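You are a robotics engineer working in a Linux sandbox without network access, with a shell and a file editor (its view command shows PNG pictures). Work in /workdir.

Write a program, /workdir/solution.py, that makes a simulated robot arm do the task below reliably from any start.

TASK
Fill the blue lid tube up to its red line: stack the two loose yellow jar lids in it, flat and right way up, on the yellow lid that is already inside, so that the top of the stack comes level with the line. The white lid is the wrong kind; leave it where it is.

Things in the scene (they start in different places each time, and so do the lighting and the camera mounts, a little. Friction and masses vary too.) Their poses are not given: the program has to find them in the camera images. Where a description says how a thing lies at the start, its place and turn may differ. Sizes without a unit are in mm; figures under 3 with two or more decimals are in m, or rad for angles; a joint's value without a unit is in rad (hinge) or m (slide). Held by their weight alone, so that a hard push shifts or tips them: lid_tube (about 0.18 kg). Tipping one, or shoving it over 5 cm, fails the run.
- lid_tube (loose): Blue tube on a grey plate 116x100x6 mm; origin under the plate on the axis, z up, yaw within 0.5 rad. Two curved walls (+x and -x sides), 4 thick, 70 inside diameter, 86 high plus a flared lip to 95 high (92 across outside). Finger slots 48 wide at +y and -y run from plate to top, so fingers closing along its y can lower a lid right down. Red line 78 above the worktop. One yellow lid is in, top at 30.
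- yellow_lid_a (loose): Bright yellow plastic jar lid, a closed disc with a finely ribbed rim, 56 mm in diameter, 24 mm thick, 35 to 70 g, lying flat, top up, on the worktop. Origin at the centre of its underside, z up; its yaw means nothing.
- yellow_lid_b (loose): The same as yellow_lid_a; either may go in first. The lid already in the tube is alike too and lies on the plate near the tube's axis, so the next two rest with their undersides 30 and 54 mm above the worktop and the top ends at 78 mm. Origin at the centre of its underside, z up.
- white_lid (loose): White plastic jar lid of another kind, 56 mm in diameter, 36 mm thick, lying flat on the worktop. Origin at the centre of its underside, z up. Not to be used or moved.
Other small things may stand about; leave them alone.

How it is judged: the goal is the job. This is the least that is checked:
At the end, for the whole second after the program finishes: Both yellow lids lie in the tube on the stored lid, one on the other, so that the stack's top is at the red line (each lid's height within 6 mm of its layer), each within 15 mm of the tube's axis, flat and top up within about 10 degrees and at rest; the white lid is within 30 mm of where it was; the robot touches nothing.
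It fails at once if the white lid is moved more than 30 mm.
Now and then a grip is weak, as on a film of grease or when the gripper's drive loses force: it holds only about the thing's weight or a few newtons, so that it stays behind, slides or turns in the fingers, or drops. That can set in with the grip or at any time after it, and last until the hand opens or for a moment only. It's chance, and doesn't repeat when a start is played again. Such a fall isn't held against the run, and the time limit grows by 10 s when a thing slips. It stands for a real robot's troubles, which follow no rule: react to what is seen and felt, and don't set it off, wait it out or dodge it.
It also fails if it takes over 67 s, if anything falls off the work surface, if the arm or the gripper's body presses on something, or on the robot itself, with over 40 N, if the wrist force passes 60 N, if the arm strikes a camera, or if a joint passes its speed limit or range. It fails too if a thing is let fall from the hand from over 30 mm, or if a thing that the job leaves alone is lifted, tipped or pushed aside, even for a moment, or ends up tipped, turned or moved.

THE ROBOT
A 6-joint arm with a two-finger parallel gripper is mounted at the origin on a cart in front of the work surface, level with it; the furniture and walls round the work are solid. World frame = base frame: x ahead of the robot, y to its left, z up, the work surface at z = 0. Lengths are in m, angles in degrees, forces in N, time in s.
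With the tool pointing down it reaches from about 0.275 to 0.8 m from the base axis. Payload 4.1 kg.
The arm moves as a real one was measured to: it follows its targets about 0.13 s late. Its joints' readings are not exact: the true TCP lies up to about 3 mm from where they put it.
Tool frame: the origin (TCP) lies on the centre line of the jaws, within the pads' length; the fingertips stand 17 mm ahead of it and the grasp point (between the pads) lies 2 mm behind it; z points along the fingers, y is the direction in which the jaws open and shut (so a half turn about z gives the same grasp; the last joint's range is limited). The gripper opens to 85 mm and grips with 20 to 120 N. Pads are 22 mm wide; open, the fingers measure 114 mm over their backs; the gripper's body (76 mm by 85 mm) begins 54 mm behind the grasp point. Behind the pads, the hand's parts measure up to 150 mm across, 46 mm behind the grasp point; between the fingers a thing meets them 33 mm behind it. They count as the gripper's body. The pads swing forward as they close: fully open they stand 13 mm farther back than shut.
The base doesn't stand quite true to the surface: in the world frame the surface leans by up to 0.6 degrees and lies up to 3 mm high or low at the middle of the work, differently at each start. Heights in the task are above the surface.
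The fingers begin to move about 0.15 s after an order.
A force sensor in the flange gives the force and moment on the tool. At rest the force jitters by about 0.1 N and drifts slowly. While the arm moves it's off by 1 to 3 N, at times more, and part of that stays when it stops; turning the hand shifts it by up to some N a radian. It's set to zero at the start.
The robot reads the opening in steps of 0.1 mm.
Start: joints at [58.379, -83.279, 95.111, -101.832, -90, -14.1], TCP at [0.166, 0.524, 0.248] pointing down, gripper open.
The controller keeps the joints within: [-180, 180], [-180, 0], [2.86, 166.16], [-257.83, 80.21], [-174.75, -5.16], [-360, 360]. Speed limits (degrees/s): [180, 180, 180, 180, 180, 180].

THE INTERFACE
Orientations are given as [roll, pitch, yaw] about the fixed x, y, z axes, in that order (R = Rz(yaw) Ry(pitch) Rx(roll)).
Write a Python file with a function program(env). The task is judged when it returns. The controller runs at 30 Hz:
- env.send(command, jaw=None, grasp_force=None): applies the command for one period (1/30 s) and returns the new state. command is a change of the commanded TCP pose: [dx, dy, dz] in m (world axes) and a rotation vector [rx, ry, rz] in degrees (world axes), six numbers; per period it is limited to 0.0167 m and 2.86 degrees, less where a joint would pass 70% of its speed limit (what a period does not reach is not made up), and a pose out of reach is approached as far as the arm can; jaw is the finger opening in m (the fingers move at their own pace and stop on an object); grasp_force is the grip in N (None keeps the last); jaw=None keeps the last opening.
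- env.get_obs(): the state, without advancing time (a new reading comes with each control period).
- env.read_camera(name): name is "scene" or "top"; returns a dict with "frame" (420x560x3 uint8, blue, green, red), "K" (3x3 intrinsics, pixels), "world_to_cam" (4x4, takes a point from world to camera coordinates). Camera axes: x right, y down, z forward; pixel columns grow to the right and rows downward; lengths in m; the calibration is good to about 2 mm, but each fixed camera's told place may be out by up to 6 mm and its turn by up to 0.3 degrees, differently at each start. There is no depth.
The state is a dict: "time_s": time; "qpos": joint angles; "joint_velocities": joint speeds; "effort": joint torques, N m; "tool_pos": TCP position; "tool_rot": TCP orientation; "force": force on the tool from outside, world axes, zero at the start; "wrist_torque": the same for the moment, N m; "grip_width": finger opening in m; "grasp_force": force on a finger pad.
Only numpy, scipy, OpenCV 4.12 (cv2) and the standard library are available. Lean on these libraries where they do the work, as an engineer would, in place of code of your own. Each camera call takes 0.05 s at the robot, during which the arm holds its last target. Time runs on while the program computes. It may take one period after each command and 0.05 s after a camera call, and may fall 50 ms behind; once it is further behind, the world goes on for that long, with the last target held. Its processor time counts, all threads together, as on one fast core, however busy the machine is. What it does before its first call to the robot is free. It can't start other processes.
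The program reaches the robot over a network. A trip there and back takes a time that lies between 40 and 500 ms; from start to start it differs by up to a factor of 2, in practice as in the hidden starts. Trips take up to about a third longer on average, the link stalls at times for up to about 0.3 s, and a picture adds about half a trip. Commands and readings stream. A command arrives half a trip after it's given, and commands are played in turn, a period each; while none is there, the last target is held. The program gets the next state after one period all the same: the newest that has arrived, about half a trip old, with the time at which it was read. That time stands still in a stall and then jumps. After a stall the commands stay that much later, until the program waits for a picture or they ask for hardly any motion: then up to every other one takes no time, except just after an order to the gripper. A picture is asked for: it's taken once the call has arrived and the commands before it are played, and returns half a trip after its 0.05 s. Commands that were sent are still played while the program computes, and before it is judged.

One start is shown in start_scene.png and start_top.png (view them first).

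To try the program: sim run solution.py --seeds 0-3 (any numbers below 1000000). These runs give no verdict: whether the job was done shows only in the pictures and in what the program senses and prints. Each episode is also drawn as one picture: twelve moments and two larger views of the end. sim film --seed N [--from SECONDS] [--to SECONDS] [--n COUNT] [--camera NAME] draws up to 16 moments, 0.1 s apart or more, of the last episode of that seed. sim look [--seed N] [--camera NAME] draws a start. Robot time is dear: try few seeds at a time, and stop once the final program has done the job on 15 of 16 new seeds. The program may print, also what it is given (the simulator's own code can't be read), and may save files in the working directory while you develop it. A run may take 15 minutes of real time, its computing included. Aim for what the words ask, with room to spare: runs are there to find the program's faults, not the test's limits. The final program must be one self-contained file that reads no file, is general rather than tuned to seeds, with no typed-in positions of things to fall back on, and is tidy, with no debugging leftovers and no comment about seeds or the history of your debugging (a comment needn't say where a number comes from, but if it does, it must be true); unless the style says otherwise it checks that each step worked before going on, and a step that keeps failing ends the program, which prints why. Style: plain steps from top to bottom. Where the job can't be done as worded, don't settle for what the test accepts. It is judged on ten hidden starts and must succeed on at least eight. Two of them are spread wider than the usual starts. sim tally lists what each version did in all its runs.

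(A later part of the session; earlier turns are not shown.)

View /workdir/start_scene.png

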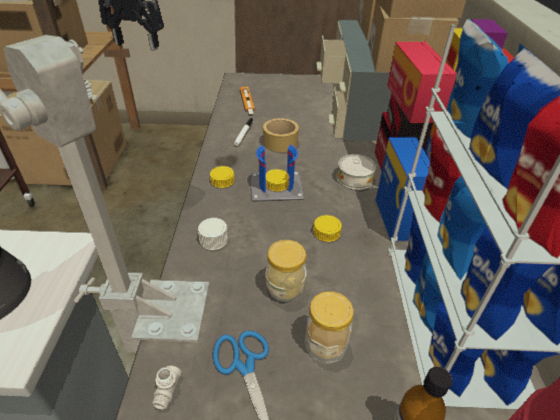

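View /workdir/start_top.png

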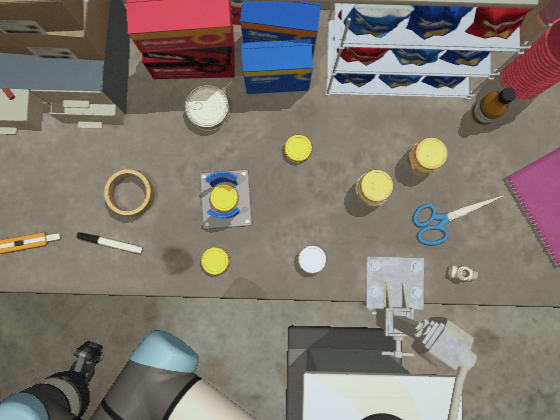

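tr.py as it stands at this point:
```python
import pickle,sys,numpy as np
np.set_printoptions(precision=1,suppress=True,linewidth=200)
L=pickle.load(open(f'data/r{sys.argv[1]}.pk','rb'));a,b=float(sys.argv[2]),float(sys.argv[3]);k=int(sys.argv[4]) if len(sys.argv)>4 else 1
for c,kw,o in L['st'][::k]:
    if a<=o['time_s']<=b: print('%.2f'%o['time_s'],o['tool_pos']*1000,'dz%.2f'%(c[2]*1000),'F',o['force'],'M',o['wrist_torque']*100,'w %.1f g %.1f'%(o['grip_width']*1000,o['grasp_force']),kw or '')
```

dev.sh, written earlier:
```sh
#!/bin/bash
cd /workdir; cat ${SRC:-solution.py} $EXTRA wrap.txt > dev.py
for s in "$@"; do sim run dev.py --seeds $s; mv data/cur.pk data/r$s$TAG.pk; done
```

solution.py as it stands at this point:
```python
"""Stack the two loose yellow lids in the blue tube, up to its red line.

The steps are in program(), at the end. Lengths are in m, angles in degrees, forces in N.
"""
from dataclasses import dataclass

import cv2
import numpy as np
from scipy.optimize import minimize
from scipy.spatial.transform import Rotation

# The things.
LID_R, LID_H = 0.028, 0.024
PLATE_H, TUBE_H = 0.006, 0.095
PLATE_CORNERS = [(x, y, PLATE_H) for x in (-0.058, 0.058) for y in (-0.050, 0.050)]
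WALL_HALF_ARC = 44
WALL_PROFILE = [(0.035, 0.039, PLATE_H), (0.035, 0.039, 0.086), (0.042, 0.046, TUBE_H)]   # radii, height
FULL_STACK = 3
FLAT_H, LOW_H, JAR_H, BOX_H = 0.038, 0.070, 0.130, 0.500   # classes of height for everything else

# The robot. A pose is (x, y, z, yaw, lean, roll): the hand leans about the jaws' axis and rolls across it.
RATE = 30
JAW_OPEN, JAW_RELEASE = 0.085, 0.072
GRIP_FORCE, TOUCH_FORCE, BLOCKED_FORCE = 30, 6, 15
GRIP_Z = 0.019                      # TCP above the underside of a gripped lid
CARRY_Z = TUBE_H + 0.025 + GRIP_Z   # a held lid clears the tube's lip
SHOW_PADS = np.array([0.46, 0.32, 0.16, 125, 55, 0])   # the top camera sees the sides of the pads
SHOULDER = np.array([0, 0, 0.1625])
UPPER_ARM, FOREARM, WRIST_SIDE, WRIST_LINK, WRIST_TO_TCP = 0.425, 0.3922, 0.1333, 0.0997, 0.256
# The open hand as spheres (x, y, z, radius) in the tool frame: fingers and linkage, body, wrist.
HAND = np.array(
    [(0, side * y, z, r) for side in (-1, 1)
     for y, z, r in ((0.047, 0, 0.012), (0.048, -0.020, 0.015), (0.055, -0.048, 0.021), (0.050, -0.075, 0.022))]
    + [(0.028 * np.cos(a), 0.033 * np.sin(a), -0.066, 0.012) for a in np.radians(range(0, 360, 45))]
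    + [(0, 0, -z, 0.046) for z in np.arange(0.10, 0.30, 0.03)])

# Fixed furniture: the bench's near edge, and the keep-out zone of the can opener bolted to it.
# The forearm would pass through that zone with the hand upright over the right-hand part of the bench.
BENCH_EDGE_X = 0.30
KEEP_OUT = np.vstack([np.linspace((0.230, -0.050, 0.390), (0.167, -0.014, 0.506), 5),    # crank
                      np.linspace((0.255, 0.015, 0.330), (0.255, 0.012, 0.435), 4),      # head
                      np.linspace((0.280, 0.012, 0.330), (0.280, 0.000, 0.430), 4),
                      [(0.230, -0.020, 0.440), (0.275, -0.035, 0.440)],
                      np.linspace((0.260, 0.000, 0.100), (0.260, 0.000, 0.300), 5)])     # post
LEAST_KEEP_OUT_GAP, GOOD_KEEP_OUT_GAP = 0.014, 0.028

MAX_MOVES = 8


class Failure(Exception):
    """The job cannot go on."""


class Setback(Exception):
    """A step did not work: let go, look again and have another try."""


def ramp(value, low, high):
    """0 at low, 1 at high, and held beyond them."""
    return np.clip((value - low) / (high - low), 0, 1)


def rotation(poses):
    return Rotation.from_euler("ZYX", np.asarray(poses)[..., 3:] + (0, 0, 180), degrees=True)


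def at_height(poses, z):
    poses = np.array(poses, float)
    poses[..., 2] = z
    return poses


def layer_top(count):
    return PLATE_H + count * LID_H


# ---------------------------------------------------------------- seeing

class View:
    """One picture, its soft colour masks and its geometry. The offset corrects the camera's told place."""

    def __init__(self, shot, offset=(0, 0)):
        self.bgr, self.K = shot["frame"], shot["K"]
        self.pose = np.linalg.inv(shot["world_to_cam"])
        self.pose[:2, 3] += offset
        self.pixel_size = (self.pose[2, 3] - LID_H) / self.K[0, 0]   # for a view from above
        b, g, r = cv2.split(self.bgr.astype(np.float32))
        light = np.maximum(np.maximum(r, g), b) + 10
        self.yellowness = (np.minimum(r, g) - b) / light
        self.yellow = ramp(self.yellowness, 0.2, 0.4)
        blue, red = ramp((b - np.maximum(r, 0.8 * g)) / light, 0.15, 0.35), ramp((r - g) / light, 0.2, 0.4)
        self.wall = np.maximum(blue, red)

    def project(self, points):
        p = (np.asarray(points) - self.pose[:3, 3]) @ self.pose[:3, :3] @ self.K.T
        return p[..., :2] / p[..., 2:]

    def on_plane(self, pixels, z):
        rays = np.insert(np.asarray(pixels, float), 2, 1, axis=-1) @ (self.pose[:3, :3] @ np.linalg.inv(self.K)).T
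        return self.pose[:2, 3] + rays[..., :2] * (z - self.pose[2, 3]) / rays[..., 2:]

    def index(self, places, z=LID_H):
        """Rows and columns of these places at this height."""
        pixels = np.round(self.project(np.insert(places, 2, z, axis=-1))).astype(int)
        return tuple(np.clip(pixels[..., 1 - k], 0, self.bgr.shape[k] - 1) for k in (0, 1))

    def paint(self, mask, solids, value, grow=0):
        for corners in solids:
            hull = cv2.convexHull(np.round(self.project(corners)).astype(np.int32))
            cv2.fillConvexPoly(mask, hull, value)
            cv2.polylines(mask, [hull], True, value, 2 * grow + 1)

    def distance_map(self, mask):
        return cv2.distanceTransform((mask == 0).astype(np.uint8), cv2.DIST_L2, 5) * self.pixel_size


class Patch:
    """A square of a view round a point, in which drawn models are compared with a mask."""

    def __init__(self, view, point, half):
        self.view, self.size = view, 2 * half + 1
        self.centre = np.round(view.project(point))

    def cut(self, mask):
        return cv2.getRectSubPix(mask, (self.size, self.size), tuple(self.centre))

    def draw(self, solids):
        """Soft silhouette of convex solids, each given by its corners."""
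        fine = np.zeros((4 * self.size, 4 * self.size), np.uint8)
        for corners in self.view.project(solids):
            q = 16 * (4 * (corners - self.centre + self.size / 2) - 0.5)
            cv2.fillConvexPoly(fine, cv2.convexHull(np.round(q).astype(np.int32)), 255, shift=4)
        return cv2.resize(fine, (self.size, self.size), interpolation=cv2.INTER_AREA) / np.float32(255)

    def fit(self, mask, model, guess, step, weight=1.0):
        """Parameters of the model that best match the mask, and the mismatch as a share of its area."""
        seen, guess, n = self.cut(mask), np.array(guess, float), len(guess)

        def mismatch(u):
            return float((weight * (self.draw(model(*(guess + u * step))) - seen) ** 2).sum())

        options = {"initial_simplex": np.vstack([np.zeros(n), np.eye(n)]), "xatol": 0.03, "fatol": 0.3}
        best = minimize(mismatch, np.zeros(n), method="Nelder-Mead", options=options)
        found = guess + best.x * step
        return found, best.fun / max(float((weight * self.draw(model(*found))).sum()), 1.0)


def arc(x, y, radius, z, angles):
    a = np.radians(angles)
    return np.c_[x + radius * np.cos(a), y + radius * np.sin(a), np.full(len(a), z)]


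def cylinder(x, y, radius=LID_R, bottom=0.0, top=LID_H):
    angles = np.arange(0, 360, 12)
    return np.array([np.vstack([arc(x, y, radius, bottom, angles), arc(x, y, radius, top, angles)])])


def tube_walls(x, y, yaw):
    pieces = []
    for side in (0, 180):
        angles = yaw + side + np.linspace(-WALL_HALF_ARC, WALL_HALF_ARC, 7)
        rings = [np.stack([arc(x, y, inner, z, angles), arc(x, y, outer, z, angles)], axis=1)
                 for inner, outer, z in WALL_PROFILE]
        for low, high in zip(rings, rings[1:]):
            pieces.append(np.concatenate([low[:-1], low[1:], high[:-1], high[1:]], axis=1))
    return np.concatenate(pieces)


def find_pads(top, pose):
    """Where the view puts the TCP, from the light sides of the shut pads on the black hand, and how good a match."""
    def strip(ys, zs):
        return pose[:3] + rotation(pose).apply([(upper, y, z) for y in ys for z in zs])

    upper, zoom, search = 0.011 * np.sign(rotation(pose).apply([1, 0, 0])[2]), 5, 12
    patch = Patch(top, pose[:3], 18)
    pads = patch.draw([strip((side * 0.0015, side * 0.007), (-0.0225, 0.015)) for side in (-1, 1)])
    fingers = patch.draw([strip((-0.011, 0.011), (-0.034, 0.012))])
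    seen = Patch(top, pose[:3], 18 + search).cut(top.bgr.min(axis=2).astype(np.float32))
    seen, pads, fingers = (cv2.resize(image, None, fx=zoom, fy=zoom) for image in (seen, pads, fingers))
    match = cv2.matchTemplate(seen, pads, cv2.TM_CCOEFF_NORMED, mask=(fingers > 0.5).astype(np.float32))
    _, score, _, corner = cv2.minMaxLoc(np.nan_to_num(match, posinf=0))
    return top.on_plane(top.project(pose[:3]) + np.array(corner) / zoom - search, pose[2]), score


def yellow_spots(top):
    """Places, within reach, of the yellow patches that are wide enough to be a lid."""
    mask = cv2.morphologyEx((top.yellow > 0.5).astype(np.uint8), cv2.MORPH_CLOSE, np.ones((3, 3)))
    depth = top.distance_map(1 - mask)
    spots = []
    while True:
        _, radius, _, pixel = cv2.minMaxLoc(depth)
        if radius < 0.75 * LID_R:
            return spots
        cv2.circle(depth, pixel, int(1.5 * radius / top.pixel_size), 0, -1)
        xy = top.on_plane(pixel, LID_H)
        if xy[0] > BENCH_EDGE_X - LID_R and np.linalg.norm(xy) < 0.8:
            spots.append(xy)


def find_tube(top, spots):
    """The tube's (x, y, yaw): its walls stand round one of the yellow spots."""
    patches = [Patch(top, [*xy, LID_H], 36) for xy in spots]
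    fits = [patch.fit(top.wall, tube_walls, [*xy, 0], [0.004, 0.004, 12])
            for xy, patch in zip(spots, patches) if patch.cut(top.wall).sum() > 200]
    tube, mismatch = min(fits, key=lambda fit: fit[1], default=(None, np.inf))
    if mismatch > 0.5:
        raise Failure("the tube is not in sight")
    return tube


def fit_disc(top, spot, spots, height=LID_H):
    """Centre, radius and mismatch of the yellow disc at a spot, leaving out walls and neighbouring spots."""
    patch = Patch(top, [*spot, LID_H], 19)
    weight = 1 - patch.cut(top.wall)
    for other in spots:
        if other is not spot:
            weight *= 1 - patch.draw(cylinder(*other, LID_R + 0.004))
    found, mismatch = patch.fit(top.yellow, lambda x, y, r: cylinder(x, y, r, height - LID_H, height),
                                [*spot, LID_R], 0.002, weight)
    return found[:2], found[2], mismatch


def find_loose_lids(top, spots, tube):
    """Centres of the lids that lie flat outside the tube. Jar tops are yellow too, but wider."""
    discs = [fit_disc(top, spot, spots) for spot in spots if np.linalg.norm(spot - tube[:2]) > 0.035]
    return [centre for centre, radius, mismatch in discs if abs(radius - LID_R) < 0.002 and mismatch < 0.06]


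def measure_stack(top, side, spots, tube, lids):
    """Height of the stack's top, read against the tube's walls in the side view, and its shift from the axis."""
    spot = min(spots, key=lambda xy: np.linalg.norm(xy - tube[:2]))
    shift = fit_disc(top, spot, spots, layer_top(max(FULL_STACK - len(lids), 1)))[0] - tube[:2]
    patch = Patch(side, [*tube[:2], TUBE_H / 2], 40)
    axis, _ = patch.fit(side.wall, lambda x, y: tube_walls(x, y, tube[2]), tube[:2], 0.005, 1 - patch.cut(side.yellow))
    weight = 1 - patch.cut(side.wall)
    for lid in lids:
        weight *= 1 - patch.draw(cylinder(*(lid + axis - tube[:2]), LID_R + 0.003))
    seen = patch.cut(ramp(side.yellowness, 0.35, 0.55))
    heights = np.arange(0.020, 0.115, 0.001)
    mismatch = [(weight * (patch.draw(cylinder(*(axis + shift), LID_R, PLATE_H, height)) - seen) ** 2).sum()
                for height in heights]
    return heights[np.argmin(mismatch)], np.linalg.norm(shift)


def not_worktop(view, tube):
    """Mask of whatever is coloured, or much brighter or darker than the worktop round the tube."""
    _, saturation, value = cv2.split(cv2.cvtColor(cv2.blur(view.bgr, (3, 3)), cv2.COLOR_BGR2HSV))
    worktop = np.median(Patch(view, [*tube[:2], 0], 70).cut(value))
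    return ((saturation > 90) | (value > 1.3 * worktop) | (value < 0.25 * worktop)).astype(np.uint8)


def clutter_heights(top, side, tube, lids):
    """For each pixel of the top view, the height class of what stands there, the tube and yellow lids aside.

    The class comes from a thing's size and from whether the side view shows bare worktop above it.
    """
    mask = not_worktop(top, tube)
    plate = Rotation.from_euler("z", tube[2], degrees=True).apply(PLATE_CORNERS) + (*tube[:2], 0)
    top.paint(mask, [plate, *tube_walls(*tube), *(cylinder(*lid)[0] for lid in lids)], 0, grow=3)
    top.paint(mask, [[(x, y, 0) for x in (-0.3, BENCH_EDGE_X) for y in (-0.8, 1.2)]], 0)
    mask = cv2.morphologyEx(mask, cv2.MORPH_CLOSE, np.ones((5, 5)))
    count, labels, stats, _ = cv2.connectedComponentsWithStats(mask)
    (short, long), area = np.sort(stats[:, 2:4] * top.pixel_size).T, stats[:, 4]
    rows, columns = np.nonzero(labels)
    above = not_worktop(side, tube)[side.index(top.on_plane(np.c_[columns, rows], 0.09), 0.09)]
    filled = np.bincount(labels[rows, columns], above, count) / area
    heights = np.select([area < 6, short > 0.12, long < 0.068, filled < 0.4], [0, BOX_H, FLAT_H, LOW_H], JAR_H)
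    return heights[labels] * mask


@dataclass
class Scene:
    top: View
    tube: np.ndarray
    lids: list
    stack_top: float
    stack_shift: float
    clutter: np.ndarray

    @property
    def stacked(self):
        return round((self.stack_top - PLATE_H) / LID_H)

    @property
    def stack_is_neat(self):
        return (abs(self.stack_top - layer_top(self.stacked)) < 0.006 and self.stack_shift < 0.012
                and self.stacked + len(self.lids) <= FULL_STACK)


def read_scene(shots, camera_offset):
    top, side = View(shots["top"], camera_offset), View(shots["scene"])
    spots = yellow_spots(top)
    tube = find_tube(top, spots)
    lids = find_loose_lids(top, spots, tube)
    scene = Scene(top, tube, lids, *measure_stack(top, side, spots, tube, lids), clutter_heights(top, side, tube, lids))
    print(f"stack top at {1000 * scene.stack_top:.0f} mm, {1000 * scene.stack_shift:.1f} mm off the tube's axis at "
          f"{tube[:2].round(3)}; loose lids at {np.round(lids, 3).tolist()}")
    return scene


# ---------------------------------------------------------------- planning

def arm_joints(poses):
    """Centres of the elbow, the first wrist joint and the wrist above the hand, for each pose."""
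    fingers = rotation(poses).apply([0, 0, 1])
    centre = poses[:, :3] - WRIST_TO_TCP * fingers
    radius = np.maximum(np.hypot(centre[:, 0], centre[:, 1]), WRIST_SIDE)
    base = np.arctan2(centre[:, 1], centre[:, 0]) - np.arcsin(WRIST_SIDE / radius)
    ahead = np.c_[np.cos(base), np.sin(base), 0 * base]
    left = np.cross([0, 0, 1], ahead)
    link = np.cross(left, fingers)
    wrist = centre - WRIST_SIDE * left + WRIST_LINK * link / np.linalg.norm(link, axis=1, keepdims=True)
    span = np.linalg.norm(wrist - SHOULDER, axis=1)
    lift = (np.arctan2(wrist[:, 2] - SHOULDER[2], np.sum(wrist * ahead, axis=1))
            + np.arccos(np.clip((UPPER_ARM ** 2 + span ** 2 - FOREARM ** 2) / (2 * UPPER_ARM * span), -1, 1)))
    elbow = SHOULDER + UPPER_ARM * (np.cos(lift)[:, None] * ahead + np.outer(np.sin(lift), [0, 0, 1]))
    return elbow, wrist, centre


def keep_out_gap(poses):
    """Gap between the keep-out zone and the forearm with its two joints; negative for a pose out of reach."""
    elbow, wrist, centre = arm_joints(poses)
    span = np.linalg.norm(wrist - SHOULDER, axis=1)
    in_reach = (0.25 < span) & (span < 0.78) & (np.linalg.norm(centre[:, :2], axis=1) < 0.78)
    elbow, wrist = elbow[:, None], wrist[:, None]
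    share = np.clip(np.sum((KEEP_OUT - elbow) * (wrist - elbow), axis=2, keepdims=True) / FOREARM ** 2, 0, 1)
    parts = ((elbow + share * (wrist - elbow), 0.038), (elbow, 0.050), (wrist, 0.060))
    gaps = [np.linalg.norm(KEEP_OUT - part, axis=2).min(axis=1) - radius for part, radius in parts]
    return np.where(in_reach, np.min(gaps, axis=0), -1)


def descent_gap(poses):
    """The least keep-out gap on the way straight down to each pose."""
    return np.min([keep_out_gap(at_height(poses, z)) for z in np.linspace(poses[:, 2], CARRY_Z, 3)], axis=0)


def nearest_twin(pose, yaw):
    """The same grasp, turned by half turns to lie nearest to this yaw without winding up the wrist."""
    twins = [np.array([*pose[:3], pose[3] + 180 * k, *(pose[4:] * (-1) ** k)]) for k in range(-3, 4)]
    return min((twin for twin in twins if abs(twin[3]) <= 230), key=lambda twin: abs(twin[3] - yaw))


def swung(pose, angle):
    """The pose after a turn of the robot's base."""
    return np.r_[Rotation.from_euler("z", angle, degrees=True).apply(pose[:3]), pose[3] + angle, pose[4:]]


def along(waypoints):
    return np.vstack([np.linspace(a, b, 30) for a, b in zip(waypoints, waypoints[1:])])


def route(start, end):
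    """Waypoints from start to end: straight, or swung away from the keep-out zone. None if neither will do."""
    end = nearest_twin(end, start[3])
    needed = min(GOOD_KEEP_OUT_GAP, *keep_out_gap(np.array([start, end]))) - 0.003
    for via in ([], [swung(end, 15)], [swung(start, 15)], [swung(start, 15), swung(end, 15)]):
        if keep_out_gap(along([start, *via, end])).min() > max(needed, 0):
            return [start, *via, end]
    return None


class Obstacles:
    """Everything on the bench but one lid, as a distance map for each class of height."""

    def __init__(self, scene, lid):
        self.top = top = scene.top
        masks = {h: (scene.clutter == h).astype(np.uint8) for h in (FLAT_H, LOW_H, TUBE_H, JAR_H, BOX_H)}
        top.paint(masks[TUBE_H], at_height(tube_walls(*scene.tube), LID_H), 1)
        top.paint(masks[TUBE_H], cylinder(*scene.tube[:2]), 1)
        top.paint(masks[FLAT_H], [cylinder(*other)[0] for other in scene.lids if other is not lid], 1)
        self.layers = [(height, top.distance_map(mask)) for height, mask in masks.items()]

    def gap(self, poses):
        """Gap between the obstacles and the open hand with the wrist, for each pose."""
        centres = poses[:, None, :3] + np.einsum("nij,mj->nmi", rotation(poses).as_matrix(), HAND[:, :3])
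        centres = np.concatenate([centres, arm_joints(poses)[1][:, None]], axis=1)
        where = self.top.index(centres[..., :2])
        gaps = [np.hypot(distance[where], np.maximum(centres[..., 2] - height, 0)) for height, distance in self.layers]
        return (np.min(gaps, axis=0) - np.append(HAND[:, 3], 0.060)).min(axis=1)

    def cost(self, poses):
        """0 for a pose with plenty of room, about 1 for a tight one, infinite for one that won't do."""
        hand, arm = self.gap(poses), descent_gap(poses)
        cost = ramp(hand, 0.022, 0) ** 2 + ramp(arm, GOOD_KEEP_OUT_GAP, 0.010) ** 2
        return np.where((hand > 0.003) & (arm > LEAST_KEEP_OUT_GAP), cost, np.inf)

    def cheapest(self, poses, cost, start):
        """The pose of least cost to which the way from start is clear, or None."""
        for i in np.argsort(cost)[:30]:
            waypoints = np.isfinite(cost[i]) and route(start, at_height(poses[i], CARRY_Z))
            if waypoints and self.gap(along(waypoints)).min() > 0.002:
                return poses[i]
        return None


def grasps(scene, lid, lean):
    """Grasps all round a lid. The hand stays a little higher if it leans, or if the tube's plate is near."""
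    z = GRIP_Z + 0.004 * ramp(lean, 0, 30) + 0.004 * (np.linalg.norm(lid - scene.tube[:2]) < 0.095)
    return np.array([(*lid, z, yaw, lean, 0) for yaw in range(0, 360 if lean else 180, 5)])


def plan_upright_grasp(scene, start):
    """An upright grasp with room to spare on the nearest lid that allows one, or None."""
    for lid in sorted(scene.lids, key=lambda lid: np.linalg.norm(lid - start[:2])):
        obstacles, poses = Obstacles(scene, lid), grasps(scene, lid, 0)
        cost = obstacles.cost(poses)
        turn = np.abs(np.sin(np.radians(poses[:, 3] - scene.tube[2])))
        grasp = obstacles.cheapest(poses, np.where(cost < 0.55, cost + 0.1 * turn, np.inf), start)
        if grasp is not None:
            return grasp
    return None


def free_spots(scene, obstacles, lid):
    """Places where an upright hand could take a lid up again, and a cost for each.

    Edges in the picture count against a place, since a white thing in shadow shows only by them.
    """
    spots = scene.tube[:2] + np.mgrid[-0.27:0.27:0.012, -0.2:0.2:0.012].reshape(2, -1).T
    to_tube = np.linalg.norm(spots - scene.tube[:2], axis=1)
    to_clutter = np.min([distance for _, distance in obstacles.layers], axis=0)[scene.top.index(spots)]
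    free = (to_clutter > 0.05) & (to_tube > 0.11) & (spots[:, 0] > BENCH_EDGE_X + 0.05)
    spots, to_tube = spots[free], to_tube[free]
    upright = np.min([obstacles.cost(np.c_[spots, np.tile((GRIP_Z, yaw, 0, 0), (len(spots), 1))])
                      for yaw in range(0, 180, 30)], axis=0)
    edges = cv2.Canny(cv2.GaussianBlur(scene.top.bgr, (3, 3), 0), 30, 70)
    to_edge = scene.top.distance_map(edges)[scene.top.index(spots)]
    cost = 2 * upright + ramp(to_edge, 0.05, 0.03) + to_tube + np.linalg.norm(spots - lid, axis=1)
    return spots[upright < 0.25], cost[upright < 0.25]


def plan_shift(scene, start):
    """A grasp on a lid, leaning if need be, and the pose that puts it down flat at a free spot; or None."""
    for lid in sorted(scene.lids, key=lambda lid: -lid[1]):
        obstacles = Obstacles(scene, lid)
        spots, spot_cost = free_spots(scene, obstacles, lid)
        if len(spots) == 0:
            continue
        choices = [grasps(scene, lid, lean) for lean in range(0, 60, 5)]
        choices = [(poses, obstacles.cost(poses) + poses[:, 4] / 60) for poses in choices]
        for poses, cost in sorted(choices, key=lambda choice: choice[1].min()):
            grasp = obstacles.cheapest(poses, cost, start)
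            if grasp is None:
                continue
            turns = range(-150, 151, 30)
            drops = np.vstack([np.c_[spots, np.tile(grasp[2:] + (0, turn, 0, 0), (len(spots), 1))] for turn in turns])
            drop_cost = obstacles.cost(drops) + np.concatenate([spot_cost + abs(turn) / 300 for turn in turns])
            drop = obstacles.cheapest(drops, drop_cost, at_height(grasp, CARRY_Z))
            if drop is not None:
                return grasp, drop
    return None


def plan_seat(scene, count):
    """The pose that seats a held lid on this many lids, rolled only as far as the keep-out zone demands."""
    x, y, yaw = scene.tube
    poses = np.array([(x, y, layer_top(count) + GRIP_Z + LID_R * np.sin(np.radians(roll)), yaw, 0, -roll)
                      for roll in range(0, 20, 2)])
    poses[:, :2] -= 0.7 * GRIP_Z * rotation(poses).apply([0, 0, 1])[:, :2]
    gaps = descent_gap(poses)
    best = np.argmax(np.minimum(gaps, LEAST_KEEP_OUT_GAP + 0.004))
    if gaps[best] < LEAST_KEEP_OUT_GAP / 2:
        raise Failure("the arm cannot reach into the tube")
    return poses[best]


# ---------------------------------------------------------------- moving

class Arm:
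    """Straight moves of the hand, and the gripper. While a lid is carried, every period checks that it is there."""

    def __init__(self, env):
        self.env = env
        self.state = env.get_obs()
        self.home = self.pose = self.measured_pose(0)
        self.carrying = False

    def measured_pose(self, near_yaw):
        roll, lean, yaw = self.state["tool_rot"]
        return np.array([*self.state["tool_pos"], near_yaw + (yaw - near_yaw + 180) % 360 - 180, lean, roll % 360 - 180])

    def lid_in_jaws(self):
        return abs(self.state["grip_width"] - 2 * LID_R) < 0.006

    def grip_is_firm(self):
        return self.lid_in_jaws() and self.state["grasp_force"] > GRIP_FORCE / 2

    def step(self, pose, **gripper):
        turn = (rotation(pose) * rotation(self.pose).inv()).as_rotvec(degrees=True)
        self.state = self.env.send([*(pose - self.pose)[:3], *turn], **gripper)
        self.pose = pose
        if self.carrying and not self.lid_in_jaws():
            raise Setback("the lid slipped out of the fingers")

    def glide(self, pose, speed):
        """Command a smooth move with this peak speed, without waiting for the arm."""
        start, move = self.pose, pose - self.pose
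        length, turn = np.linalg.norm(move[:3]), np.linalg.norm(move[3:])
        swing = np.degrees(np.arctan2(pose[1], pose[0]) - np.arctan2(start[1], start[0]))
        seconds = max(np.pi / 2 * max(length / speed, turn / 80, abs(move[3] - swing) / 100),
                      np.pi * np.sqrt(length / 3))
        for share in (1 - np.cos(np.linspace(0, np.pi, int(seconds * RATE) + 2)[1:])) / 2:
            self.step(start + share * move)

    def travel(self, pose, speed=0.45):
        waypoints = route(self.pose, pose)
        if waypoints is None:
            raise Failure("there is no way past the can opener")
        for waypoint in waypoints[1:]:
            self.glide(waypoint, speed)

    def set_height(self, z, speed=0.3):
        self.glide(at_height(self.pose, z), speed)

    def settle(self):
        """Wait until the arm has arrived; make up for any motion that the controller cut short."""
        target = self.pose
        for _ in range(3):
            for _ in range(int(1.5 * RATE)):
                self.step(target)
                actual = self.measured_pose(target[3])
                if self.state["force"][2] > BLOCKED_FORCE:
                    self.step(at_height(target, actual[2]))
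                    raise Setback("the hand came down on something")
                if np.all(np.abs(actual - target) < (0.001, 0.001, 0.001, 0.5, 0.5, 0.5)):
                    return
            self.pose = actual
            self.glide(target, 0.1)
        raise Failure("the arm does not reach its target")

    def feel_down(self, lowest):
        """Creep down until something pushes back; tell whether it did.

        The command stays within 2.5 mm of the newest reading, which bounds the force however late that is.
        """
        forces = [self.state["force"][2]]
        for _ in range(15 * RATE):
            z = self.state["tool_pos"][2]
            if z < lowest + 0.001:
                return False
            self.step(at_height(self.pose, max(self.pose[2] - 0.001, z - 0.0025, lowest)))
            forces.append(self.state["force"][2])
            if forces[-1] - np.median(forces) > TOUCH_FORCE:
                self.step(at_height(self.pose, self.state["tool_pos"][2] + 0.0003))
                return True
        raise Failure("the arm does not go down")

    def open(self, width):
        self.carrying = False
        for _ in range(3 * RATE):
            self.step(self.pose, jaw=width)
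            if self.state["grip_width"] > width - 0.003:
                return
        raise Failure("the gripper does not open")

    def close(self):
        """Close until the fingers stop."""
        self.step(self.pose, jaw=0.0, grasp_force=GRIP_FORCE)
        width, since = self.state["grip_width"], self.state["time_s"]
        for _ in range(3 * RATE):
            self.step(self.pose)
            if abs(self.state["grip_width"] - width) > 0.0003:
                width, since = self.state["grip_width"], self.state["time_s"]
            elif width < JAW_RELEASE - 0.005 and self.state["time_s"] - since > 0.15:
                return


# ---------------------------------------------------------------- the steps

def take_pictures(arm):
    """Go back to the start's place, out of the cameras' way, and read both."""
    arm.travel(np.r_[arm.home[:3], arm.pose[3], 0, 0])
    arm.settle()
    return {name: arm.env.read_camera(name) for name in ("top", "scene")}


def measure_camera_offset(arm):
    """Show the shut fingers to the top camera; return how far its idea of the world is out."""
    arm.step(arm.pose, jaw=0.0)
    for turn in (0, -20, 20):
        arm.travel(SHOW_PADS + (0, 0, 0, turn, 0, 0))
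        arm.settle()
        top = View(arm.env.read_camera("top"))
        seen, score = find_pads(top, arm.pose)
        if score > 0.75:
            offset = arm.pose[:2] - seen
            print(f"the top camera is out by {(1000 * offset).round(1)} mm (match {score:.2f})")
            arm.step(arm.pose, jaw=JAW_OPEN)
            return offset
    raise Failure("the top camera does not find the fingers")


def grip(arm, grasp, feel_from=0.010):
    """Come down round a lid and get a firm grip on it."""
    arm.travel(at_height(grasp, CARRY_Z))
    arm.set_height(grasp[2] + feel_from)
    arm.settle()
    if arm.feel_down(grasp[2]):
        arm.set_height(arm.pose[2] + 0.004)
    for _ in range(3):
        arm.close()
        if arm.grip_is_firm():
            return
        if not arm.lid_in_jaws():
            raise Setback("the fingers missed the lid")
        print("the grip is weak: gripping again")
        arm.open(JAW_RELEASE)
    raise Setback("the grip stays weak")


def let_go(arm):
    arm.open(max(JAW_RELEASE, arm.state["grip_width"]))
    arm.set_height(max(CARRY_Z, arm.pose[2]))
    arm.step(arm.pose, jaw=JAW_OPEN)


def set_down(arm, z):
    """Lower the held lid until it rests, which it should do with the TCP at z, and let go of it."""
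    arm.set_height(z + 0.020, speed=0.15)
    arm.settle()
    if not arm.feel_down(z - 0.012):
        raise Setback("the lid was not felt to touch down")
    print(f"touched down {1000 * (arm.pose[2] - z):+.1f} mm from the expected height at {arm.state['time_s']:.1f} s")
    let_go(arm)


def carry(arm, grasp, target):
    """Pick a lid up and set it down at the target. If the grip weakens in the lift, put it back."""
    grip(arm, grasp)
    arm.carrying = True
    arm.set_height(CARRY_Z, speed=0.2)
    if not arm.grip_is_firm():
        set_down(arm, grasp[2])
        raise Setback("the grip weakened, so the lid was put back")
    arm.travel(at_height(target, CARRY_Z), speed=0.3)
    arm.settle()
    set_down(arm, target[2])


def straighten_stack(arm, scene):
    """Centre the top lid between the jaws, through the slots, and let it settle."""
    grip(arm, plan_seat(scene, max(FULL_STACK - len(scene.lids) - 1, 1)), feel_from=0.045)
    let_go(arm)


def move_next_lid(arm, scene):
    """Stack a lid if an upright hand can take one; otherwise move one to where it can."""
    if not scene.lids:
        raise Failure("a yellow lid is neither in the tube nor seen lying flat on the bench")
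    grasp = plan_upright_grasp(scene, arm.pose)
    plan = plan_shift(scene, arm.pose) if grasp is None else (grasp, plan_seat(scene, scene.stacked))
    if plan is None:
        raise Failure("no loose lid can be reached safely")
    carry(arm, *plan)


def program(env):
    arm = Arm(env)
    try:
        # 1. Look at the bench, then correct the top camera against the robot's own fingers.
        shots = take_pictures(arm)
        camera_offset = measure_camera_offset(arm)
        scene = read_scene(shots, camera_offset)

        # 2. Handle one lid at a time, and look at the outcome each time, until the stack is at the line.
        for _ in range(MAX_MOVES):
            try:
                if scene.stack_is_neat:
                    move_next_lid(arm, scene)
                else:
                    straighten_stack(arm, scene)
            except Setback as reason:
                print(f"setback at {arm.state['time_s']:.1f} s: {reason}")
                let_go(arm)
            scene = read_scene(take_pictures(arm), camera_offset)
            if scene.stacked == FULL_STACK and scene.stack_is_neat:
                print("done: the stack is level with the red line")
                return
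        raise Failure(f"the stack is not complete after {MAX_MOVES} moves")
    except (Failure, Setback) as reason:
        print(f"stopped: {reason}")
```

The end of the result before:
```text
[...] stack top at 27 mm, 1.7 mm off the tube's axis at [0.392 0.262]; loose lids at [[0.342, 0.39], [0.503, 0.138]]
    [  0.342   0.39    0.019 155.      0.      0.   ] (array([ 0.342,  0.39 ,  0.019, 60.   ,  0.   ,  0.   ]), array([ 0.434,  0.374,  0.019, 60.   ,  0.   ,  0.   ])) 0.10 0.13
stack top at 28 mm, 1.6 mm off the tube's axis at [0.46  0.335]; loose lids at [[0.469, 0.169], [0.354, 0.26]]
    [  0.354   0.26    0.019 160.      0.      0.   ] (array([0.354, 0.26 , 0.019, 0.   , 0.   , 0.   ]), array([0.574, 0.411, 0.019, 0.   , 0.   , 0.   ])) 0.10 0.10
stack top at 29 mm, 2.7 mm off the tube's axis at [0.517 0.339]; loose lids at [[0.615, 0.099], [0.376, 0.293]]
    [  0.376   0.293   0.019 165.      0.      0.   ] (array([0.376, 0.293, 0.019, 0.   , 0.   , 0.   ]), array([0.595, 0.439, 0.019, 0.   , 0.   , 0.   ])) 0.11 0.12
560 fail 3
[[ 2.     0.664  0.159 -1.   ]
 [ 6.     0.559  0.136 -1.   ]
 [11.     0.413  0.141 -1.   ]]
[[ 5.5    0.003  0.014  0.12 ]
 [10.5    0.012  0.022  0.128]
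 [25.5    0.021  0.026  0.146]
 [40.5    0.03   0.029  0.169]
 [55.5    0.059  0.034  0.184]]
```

```bash
cd /workdir; python3 - <<'E'
s=open('solution.py').read()
def rep(a,b):
    global s
    assert s.count(a)==1,(a,s.count(a)); s=s.replace(a,b)
rep("        arm.set_height(arm.pose[2] + 0.004)\n",'        raise Setback("a finger met something on the way down")\n')
rep('''    return np.array([(*lid, z, yaw, lean, 0) for yaw in range(0, 360 if lean else 180, 5)])
''','''    poses = np.array([(*lid, z, yaw, lean, 0) for yaw in range(0, 360 if lean else 180, 5)])
    poses[:, :2] -= 0.004 * rotation(poses).apply([0, 0, 1])[:, :2]   # the pads meet the lid ahead of the TCP
    return poses
''')
open('solution.py','w').write(s)
E
./dev.sh 3 10 13
```

```text
seed 3: ran (59.53 s, 1.06 s of it while the program computed)
  peaks (forces smoothed over 0.04 s; joint_speed as a share of its limit): {'wrist_N': 36.36, 'joint_speed': 0.57}
  printed:
    the top camera is out by [-1.4  5.2] mm (match 0.92)
    stack top at 28 mm, 1.2 mm off the tube's axis at [0.477 0.356]; loose lids at [[0.65, 0.17], [0.514, 0.193]]
    setback at 6.3 s: the lid slipped out of the fingers
    stack top at 28 mm, 1.2 mm off the tube's axis at [0.477 0.357]; loose lids at [[0.65, 0.17], [0.513, 0.193]]
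    touched down -0.9 mm from the expected height at 19.6 s
    stack top at 29 mm, 1.2 mm off the tube's axis at [0.477 0.356]; loose lids at [[0.65, 0.17], [0.363, 0.264]]
    touched down +2.2 mm from the expected height at 31.0 s
    stack top at 53 mm, 2.5 mm off the tube's axis at [0.477 0.357]; loose lids at [[0.65, 0.17]]
    touched down -2.3 mm from the expected height at 44.5 s
    stack top at 52 mm, 2.3 mm off the tube's axis at [0.477 0.356]; loose lids at [[0.376, 0.263]]
    touched down +2.0 mm from the expected height at 55.3 s
    stack top at 78 mm, 3.0 mm off the tube's axis at [0.477 0.356]; loose lids at []
    done: the stack is level with the red line
seed 3 drawn, picture: /workdir/pics/film_31_3.png
1 run
seed 10: ran (51.31 s, 0.85 s of it while the program computed)
  peaks (forces smoothed over 0.04 s; joint_speed as a share of its limit): {'wrist_N': 24.11, 'joint_speed': 0.48}
  printed:
    the top camera is out by [-1.9  0. ] mm (match 0.97)
    stack top at 29 mm, 1.5 mm off the tube's axis at [0.552 0.375]; loose lids at [[0.585, 0.212], [0.486, 0.153]]
    touched down +1.5 mm from the expected height at 11.7 s
    stack top at 29 mm, 1.5 mm off the tube's axis at [0.552 0.375]; loose lids at [[0.486, 0.153], [0.449, 0.283]]
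    touched down +0.3 mm from the expected height at 23.5 s
    stack top at 54 mm, 1.6 mm off the tube's axis at [0.552 0.375]; loose lids at [[0.486, 0.153]]
    touched down +1.3 mm from the expected height at 35.8 s
    stack top at 54 mm, 1.7 mm off the tube's axis at [0.552 0.375]; loose lids at [[0.44, 0.281]]
    touched down +0.3 mm from the expected height at 47.0 s
    stack top at 80 mm, 3.0 mm off the tube's axis at [0.552 0.375]; loose lids at []
    done: the stack is level with the red line
seed 10 drawn, picture: /workdir/pics/film_32_10.png
1 run
seed 13: ran (41.16 s, 0.61 s of it while the program computed)
  peaks (forces smoothed over 0.04 s; joint_speed as a share of its limit): {'wrist_N': 27.38, 'joint_speed': 0.56}
  printed:
    the top camera is out by [-5.1 -0.7] mm (match 0.94)
    stack top at 29 mm, 2.8 mm off the tube's axis at [0.512 0.338]; loose lids at [[0.609, 0.098], [0.371, 0.293]]
    touched down -0.0 mm from the expected height at 11.0 s
    stack top at 53 mm, 1.1 mm off the tube's axis at [0.512 0.339]; loose lids at [[0.609, 0.098]]
    touched down +2.0 mm from the expected height at 25.2 s
    stack top at 53 mm, 1.2 mm off the tube's axis at [0.512 0.339]; loose lids at [[0.375, 0.269]]
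    touched down +0.0 mm from the expected height at 36.8 s
    stack top at 80 mm, 2.1 mm off the tube's axis at [0.512 0.338]; loose lids at []
    done: the stack is level with the red line
seed 13 drawn, picture: /workdir/pics/film_33_13.png
1 run
```

View /workdir/pics/film_31_3.png

```bash
cd /workdir; python3 tr.py 3 4.5 6.6 2 | cut -c1-130; cat > ev.py <<'E'
import pickle,sys,numpy as np
for s in sys.argv[1:]:
    L=pickle.load(open(f'data/r{s}.pk','rb'));S=[x[2] for x in L['st']];F=np.array([o['force'] for o in S]);t=np.array([o['time_s'] for o in S])
    from scipy.ndimage import median_filter
    d=np.linalg.norm(F-median_filter(F,(45,1)),axis=1);i=0;out=[]
    while i<len(S):
        if d[i]>7:
            j=i+np.argmax(d[i:i+20]);out.append('%.1fs z%.0f w%.0f F%s'%(t[j],S[j]['tool_pos'][2]*1000,S[j]['grip_width']*1000,(F[j]-median_filter(F,(45,1))[j]).round()));i+=25
        i+=1
    print(s,*out,sep='\n   ')
E
python3 ev.py 3 10 13
```

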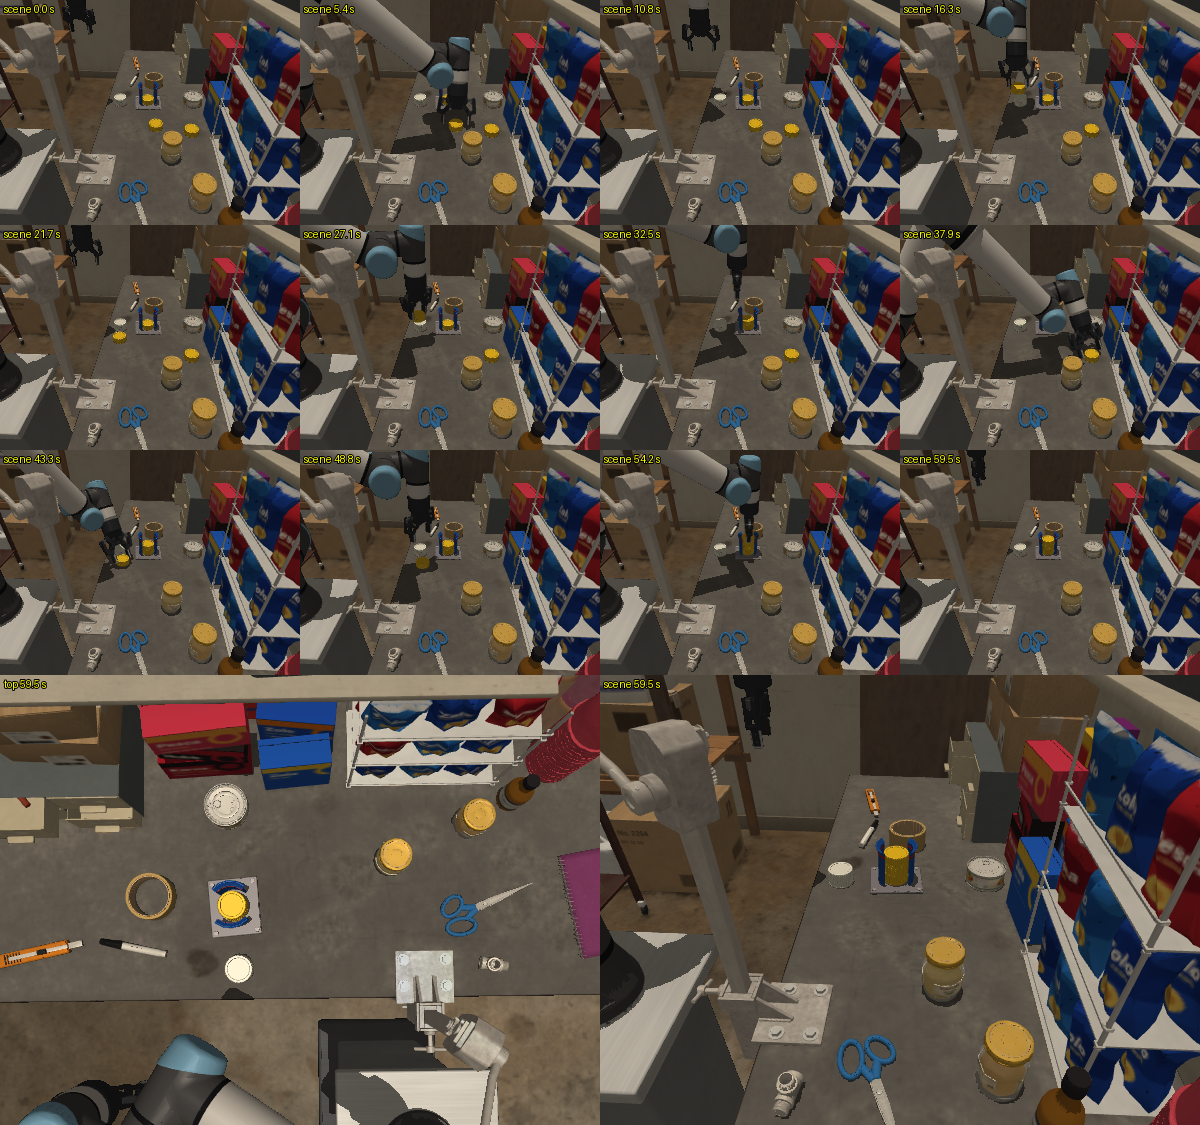

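```text
4.54 [514.2 194.   30.3] dz-0.64 F [-1.3 -0.1 -0.7] M [54.   2.2 -0. ] w 85.0 g 0.0 
4.62 [514.2 194.   29.5] dz-0.52 F [-0.6 -0.3 -0.5] M [54.3  1.5  0.3] w 85.0 g 0.0 
4.68 [514.2 194.   28.8] dz-0.31 F [-0.6  0.  -0.7] M [53.8  1.9  0.9] w 85.0 g 0.0 
4.75 [514.2 194.   28. ] dz-0.30 F [-0.3 -0.1 -0.7] M [55.5  2.   1.9] w 85.0 g 0.0 
4.81 [514.2 194.   27.3] dz-0.41 F [-0.5  0.5 -0.5] M [56.3  1.4  1. ] w 85.0 g 0.0 
4.88 [514.2 194.   26.6] dz-0.45 F [-0.5  0.8 -0.7] M [56.3  0.  -0. ] w 85.0 g 0.0 
4.95 [514.2 194.   25.7] dz-0.38 F [-1.5 -0.1 -0.8] M [54.8  1.6  0.4] w 85.0 g 0.0 
5.02 [514.2 194.   25. ] dz-0.28 F [-0.6 -0.2 -1.3] M [55.2  1.4  1.3] w 85.0 g 0.0 
5.08 [514.2 194.   24.2] dz-0.36 F [ 0.3 -0.8 -0.7] M [53.9 -0.8 -0.1] w 85.0 g 0.0 
5.15 [514.2 194.   23.5] dz-0.07 F [ 0.  -0.3 -1.1] M [54.6 -0.8  0.4] w 85.0 g 0.0 
5.22 [514.2 194.   22.7] dz0.00 F [-0.6 -0.1 -1.5] M [55.6 -1.   0.8] w 85.0 g 0.0 
5.28 [514.2 194.   22.1] dz0.00 F [-0.3  0.5 -1.5] M [56.1  0.9  1.1] w 85.0 g 0.0 {'jaw': 0.0, 'grasp_force': 30}
5.34 [514.2 194.   21.8] dz0.00 F [-0.5  0.2 -1.2] M [55.5 -0.1  0.3] w 85.0 g 0.0 
5.41 [514.2 194.   21.7] dz0.00 F [-0.1  0.  -1.3] M [55.3  0.6 -0.4] w 85.0 g 0.0 
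5.48 [514.2 194.   21.7] dz0.00 F [-0.2 -0.4 -0.9] M [55.4 -0.8  0. ] w 83.6 g 0.0 
5.55 [514.2 194.   21.7] dz0.00 F [-0.1 -0.2 -1.1] M [55.   0.6  1.5] w 75.0 g 0.0 
5.61 [514.2 194.   21.7] dz0.00 F [-0.1  0.1 -0.8] M [55.   0.4  0.8] w 67.0 g 0.0 
5.68 [514.2 194.   21.7] dz0.00 F [0.6 0.3 0.1] M [ 45.9 -47.5  15.4] w 56.1 g 1.2 
5.74 [514.4 194.1  22. ] dz0.00 F [-0.1  1.1  3.7] M [37.1 16.3 -4.1] w 54.8 g 31.6 
5.82 [514.4 194.1  22. ] dz0.00 F [0.1 0.9 3.5] M [38.6 16.6 -3.6] w 54.8 g 31.6 
5.88 [514.4 194.1  22. ] dz0.00 F [0.6 1.  0.5] M [ 51.1 -16.4   5. ] w 54.8 g 31.8 
5.95 [514.4 194.   21.9] dz1.10 F [ 0.8  0.2 -0.8] M [58.9 -7.2  2.9] w 54.9 g 26.8 
6.02 [514.2 194.   21.8] dz2.52 F [ 0.3  0.7 -1.4] M [60.  -5.1  1.8] w 55.8 g 3.6 
6.08 [514.1 194.   22.5] dz3.81 F [-0.   0.3 -2.4] M [60.5 -4.5  1.4] w 55.8 g 3.0 
6.15 [514.1 193.9  25.1] dz4.91 F [-0.6 -0.3 -2.1] M [60.4 -0.6  0.7] w 55.8 g 2.6 
6.22 [514.1 193.9  30.2] dz5.76 F [-2.1 -0.4 -2.1] M [59.7  3.6 -0.2] w 55.8 g 1.5 
6.28 [514.1 193.9  37.7] dz6.32 F [ 0.1  0.2 -1.7] M [56.5 -2.8  1.4] w 53.9 g 0.0 
6.35 [514.2 194.   47.3] dz0.00 F [-1.   1.7 -3.2] M [58.   1.7  1. ] w 43.8 g 0.0 {'jaw': 0.072}
6.41 [514.2 194.   57.1] dz0.00 F [ 1.2  1.1 -2.3] M [56.7  2.3 -0.2] w 34.6 g 0.0 {'jaw': 0.072}
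6.48 [514.6 194.1  68. ] dz0.00 F [-0.5 -0.3  0.8] M [47.3  0.   1.5] w 22.6 g 0.0 {'jaw': 0.072}
6.55 [514.6 194.1  72. ] dz0.00 F [-0.9  0.1 -0.9] M [52.3  1.9  0.9] w 16.0 g 0.0 {'jaw': 0.072}
3
   14.1s z22 w55 F[-3.  0.  8.]
   19.6s z20 w55 F[-12.  -2.  37.]
   26.0s z19 w55 F[-4. -1.  9.]
   31.1s z51 w55 F[-4. -2. 21.]
   44.6s z20 w55 F[-8. -1. 25.]
   50.8s z19 w55 F[-3. -0.  8.]
   55.4s z74 w55 F[-4. -1. 21.]
10
   11.8s z23 w55 F[-5. -1. 24.]
   23.6s z49 w55 F[-3. -1. 19.]
   35.9s z24 w55 F[-5. -1. 20.]
   47.1s z73 w55 F[-3. -2. 15.]
13
   5.9s z19 w55 F[-7. -4. 28.]
   11.1s z49 w55 F[-3. -1. 16.]
   18.7s z23 w55 F[-3.  3. 12.]
   25.4s z24 w55 F[-7.  0. 31.]
   32.1s z19 w55 F[-7. -3. 29.]
   36.9s z73 w55 F[-4. -1. 19.]
```

```bash
cd /workdir; python3 tr.py 13 5.5 6.3 | cut -c1-130; echo;  python3 tr.py 3 19.2 20 | cut -c1-130
```

```text
5.53 [370.7 292.8  19.2] dz0.00 F [ 2.5 -2.1  0.3] M [-0.7 -2.6 -4.6] w 85.0 g 0.0 
5.56 [370.7 292.8  19.1] dz0.00 F [ 3.  -2.4  0.5] M [-1.4 -1.9 -4.1] w 85.0 g 0.0 
5.59 [370.7 292.8  19.1] dz0.00 F [ 2.7 -2.1  0.6] M [-1.2 -1.5 -5.6] w 85.0 g 0.0 
5.62 [370.7 292.8  19. ] dz0.00 F [ 2.6 -2.4  0.7] M [-1.  -2.7 -4.9] w 85.0 g 0.0 
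5.66 [370.7 292.8  19. ] dz0.00 F [ 3.  -2.3  0.5] M [-0.3 -2.6 -4.5] w 82.6 g 0.0 
5.69 [370.7 292.8  19. ] dz0.00 F [ 2.8 -2.4  0.6] M [-1.2 -2.9 -3.4] w 78.3 g 0.0 
5.72 [370.7 292.8  19. ] dz0.00 F [ 2.9 -2.1  0.7] M [-1.3 -1.9 -5.4] w 73.9 g 0.0 
5.76 [370.7 292.8  19. ] dz0.00 F [ 3.  -2.3  0.6] M [-0.3 -2.4 -4.8] w 69.3 g 0.0 
5.79 [370.7 292.8  19. ] dz0.00 F [ 2.9 -2.2  0.7] M [-0.8 -1.7 -3.8] w 64.7 g 0.0 
5.83 [370.7 292.8  19. ] dz0.00 F [ 3.2 -2.1  0.5] M [-1.  -1.9 -4.2] w 59.8 g 0.0 
5.86 [370.7 292.8  19. ] dz0.00 F [-4.9 -5.7 29.1] M [-76.5 189.5  -3.8] w 55.1 g 27.6 
5.89 [370.9 292.9  19.2] dz0.00 F [ 1.9 -2.8  3.9] M [-8.5  8.9 -3.4] w 54.9 g 31.4 
5.92 [370.9 292.9  19.2] dz0.00 F [ 2.3 -1.9  4.5] M [-6.   7.1 -3.1] w 54.9 g 31.4 
5.96 [370.9 292.9  19.2] dz0.00 F [ 2.4 -2.2  4.5] M [-4.8  7.3 -3.5] w 54.9 g 31.4 
5.99 [370.9 292.9  19.2] dz0.00 F [ 2.2 -2.1  4.5] M [-4.6  7.7 -4.3] w 54.9 g 31.4 
6.03 [370.9 292.9  19.2] dz0.00 F [ 2.2 -2.1  4.3] M [-6.3  8.2 -3.1] w 54.9 g 31.4 
6.06 [370.9 292.9  19.2] dz0.35 F [ 2.2 -2.1  4.7] M [-5.1  8.1 -3.2] w 54.9 g 31.4 
6.09 [370.9 292.9  19.2] dz1.05 F [ 2.1 -2.1  4.4] M [-4.6  6.7 -3.4] w 54.9 g 31.4 
6.12 [370.9 292.9  19.2] dz1.74 F [ 2.  -1.8  4.2] M [-2.3  2.7 -3.6] w 54.9 g 31.4 
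6.16 [370.8 292.9  19.3] dz2.40 F [ 3.4 -2.2  0.9] M [ 0.8 -8.2 -3.8] w 54.9 g 31.5 
6.19 [370.7 292.8  19.4] dz3.04 F [ 2.4 -1.5 -0.2] M [-0.8 -1.4 -2.1] w 54.9 g 31.7 
6.22 [370.6 292.7  20. ] dz3.65 F [ 2.7 -1.8  0.5] M [-2.  -1.9 -3.3] w 54.9 g 31.8 
6.26 [370.5 292.7  21.1] dz4.21 F [ 2.5 -1.7 -0.7] M [-0.7 -1.8 -3.5] w 54.9 g 31.8 
6.28 [370.5 292.7  22.3] dz4.72 F [ 3.5 -1.6 -0.6] M [-1.4 -0.2 -2.9] w 54.9 g 31.8 

19.20 [362.6 264.7  24. ] dz-0.36 F [-0.2 -0.6 -1.9] M [62.   6.8  1.6] w 54.8 g 31.8 
19.23 [362.6 264.7  23.7] dz-0.37 F [-1.2 -0.6 -1.3] M [59.7  6.1  0.5] w 54.8 g 31.8 
19.27 [362.6 264.7  23.3] dz-0.37 F [-1.4 -0.4 -0.2] M [60.   6.4  0.1] w 54.8 g 31.8 
19.30 [362.6 264.7  22.9] dz-0.38 F [-0.4 -0.1 -0.8] M [61.2  5.3  1.2] w 54.8 g 31.8 
19.33 [362.6 264.7  22.5] dz-0.39 F [-0.6 -0.5 -0.8] M [61.3  5.7 -0.2] w 54.8 g 31.8 
19.37 [362.6 264.7  22.1] dz-0.38 F [-0.9 -0.4 -1.1] M [60.4  6.2  0.4] w 54.8 g 31.8 
19.40 [362.6 264.7  21.8] dz-0.38 F [-0.5 -1.1 -1.4] M [61.   5.7  0.6] w 54.8 g 31.8 
19.43 [362.6 264.7  21.4] dz-0.37 F [-0.6 -0.7 -0.8] M [60.7  5.7  0.4] w 54.8 g 31.8 
19.47 [362.6 264.7  21. ] dz-0.38 F [-0.4 -0.1 -1.5] M [59.8  5.7  1.3] w 54.8 g 31.8 
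19.50 [362.6 264.7  20.6] dz-0.38 F [-0.4 -1.  -1.8] M [60.4  6.   1.4] w 54.8 g 31.8 
19.52 [362.6 264.7  20.4] dz-0.37 F [-4.7 -1.1 12.6] M [-73.9 115.2 -40.4] w 54.8 g 32.9 
19.57 [362.8 264.7  20.3] dz2.60 F [-7.8 -1.1 22.5] M [-175.3  191.7  -66.2] w 54.8 g 33.8 
19.60 [363.  264.8  20.2] dz0.00 F [-10.4  -2.2  30.1] M [-257.5  254.3  -87.4] w 54.8 g 34.4 {'jaw': 0.072}
19.62 [363.1 264.8  20.2] dz0.00 F [-11.9  -2.5  35.7] M [-316.8  301.2 -101.7] w 54.8 g 34.9 {'jaw': 0.072}
19.67 [363.2 264.8  20.2] dz0.00 F [-10.3  -2.4  31.1] M [-279.2  266.7  -88. ] w 54.8 g 34.4 {'jaw': 0.072}
19.69 [363.1 264.8  20.4] dz0.00 F [-3.6 -2.3 15.3] M [-134.7  109.9  -29.8] w 54.8 g 33.1 {'jaw': 0.072}
19.73 [363.  264.8  20.6] dz0.00 F [ 0.7 -0.6  2. ] M [ 24.2 -12.9   9.8] w 54.8 g 32.0 {'jaw': 0.072}
19.77 [362.9 264.8  20.6] dz0.00 F [ 0.3 -0.5 -0.4] M [55.3  1.6  2.3] w 54.8 g 31.8 {'jaw': 0.072}
19.80 [362.7 264.8  20.6] dz0.00 F [-0.3 -0.5 -1.6] M [60.   8.8  0.6] w 55.2 g 16.1 {'jaw': 0.072}
19.82 [362.7 264.8  20.6] dz0.00 F [-0.  -0.1 -0.9] M [54.6  5.5  0.3] w 58.3 g 0.0 {'jaw': 0.072}
19.87 [362.6 264.8  20.7] dz0.00 F [-0.2  0.  -0.8] M [55.5  6.2  0.4] w 64.1 g 0.0 {'jaw': 0.072}
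19.90 [362.7 264.7  20.7] dz0.00 F [-0.4  0.2 -0.4] M [55.4  4.7  1. ] w 68.8 g 0.0 {'jaw': 0.072}
19.93 [362.7 264.7  20.7] dz0.00 F [-0.4  0.5 -0.5] M [56.2  4.3  0.6] w 71.6 g 0.0 {'jaw': 0.072}
19.96 [362.6 264.7  20.7] dz0.81 F [-0.2 -0.  -0.5] M [56.3  4.4  0.8] w 71.9 g 0.0 
19.99 [362.6 264.7  20.7] dz2.40 F [-0.   0.5 -0.5] M [57.2  4.4  0.7] w 71.9 g 0.0
```

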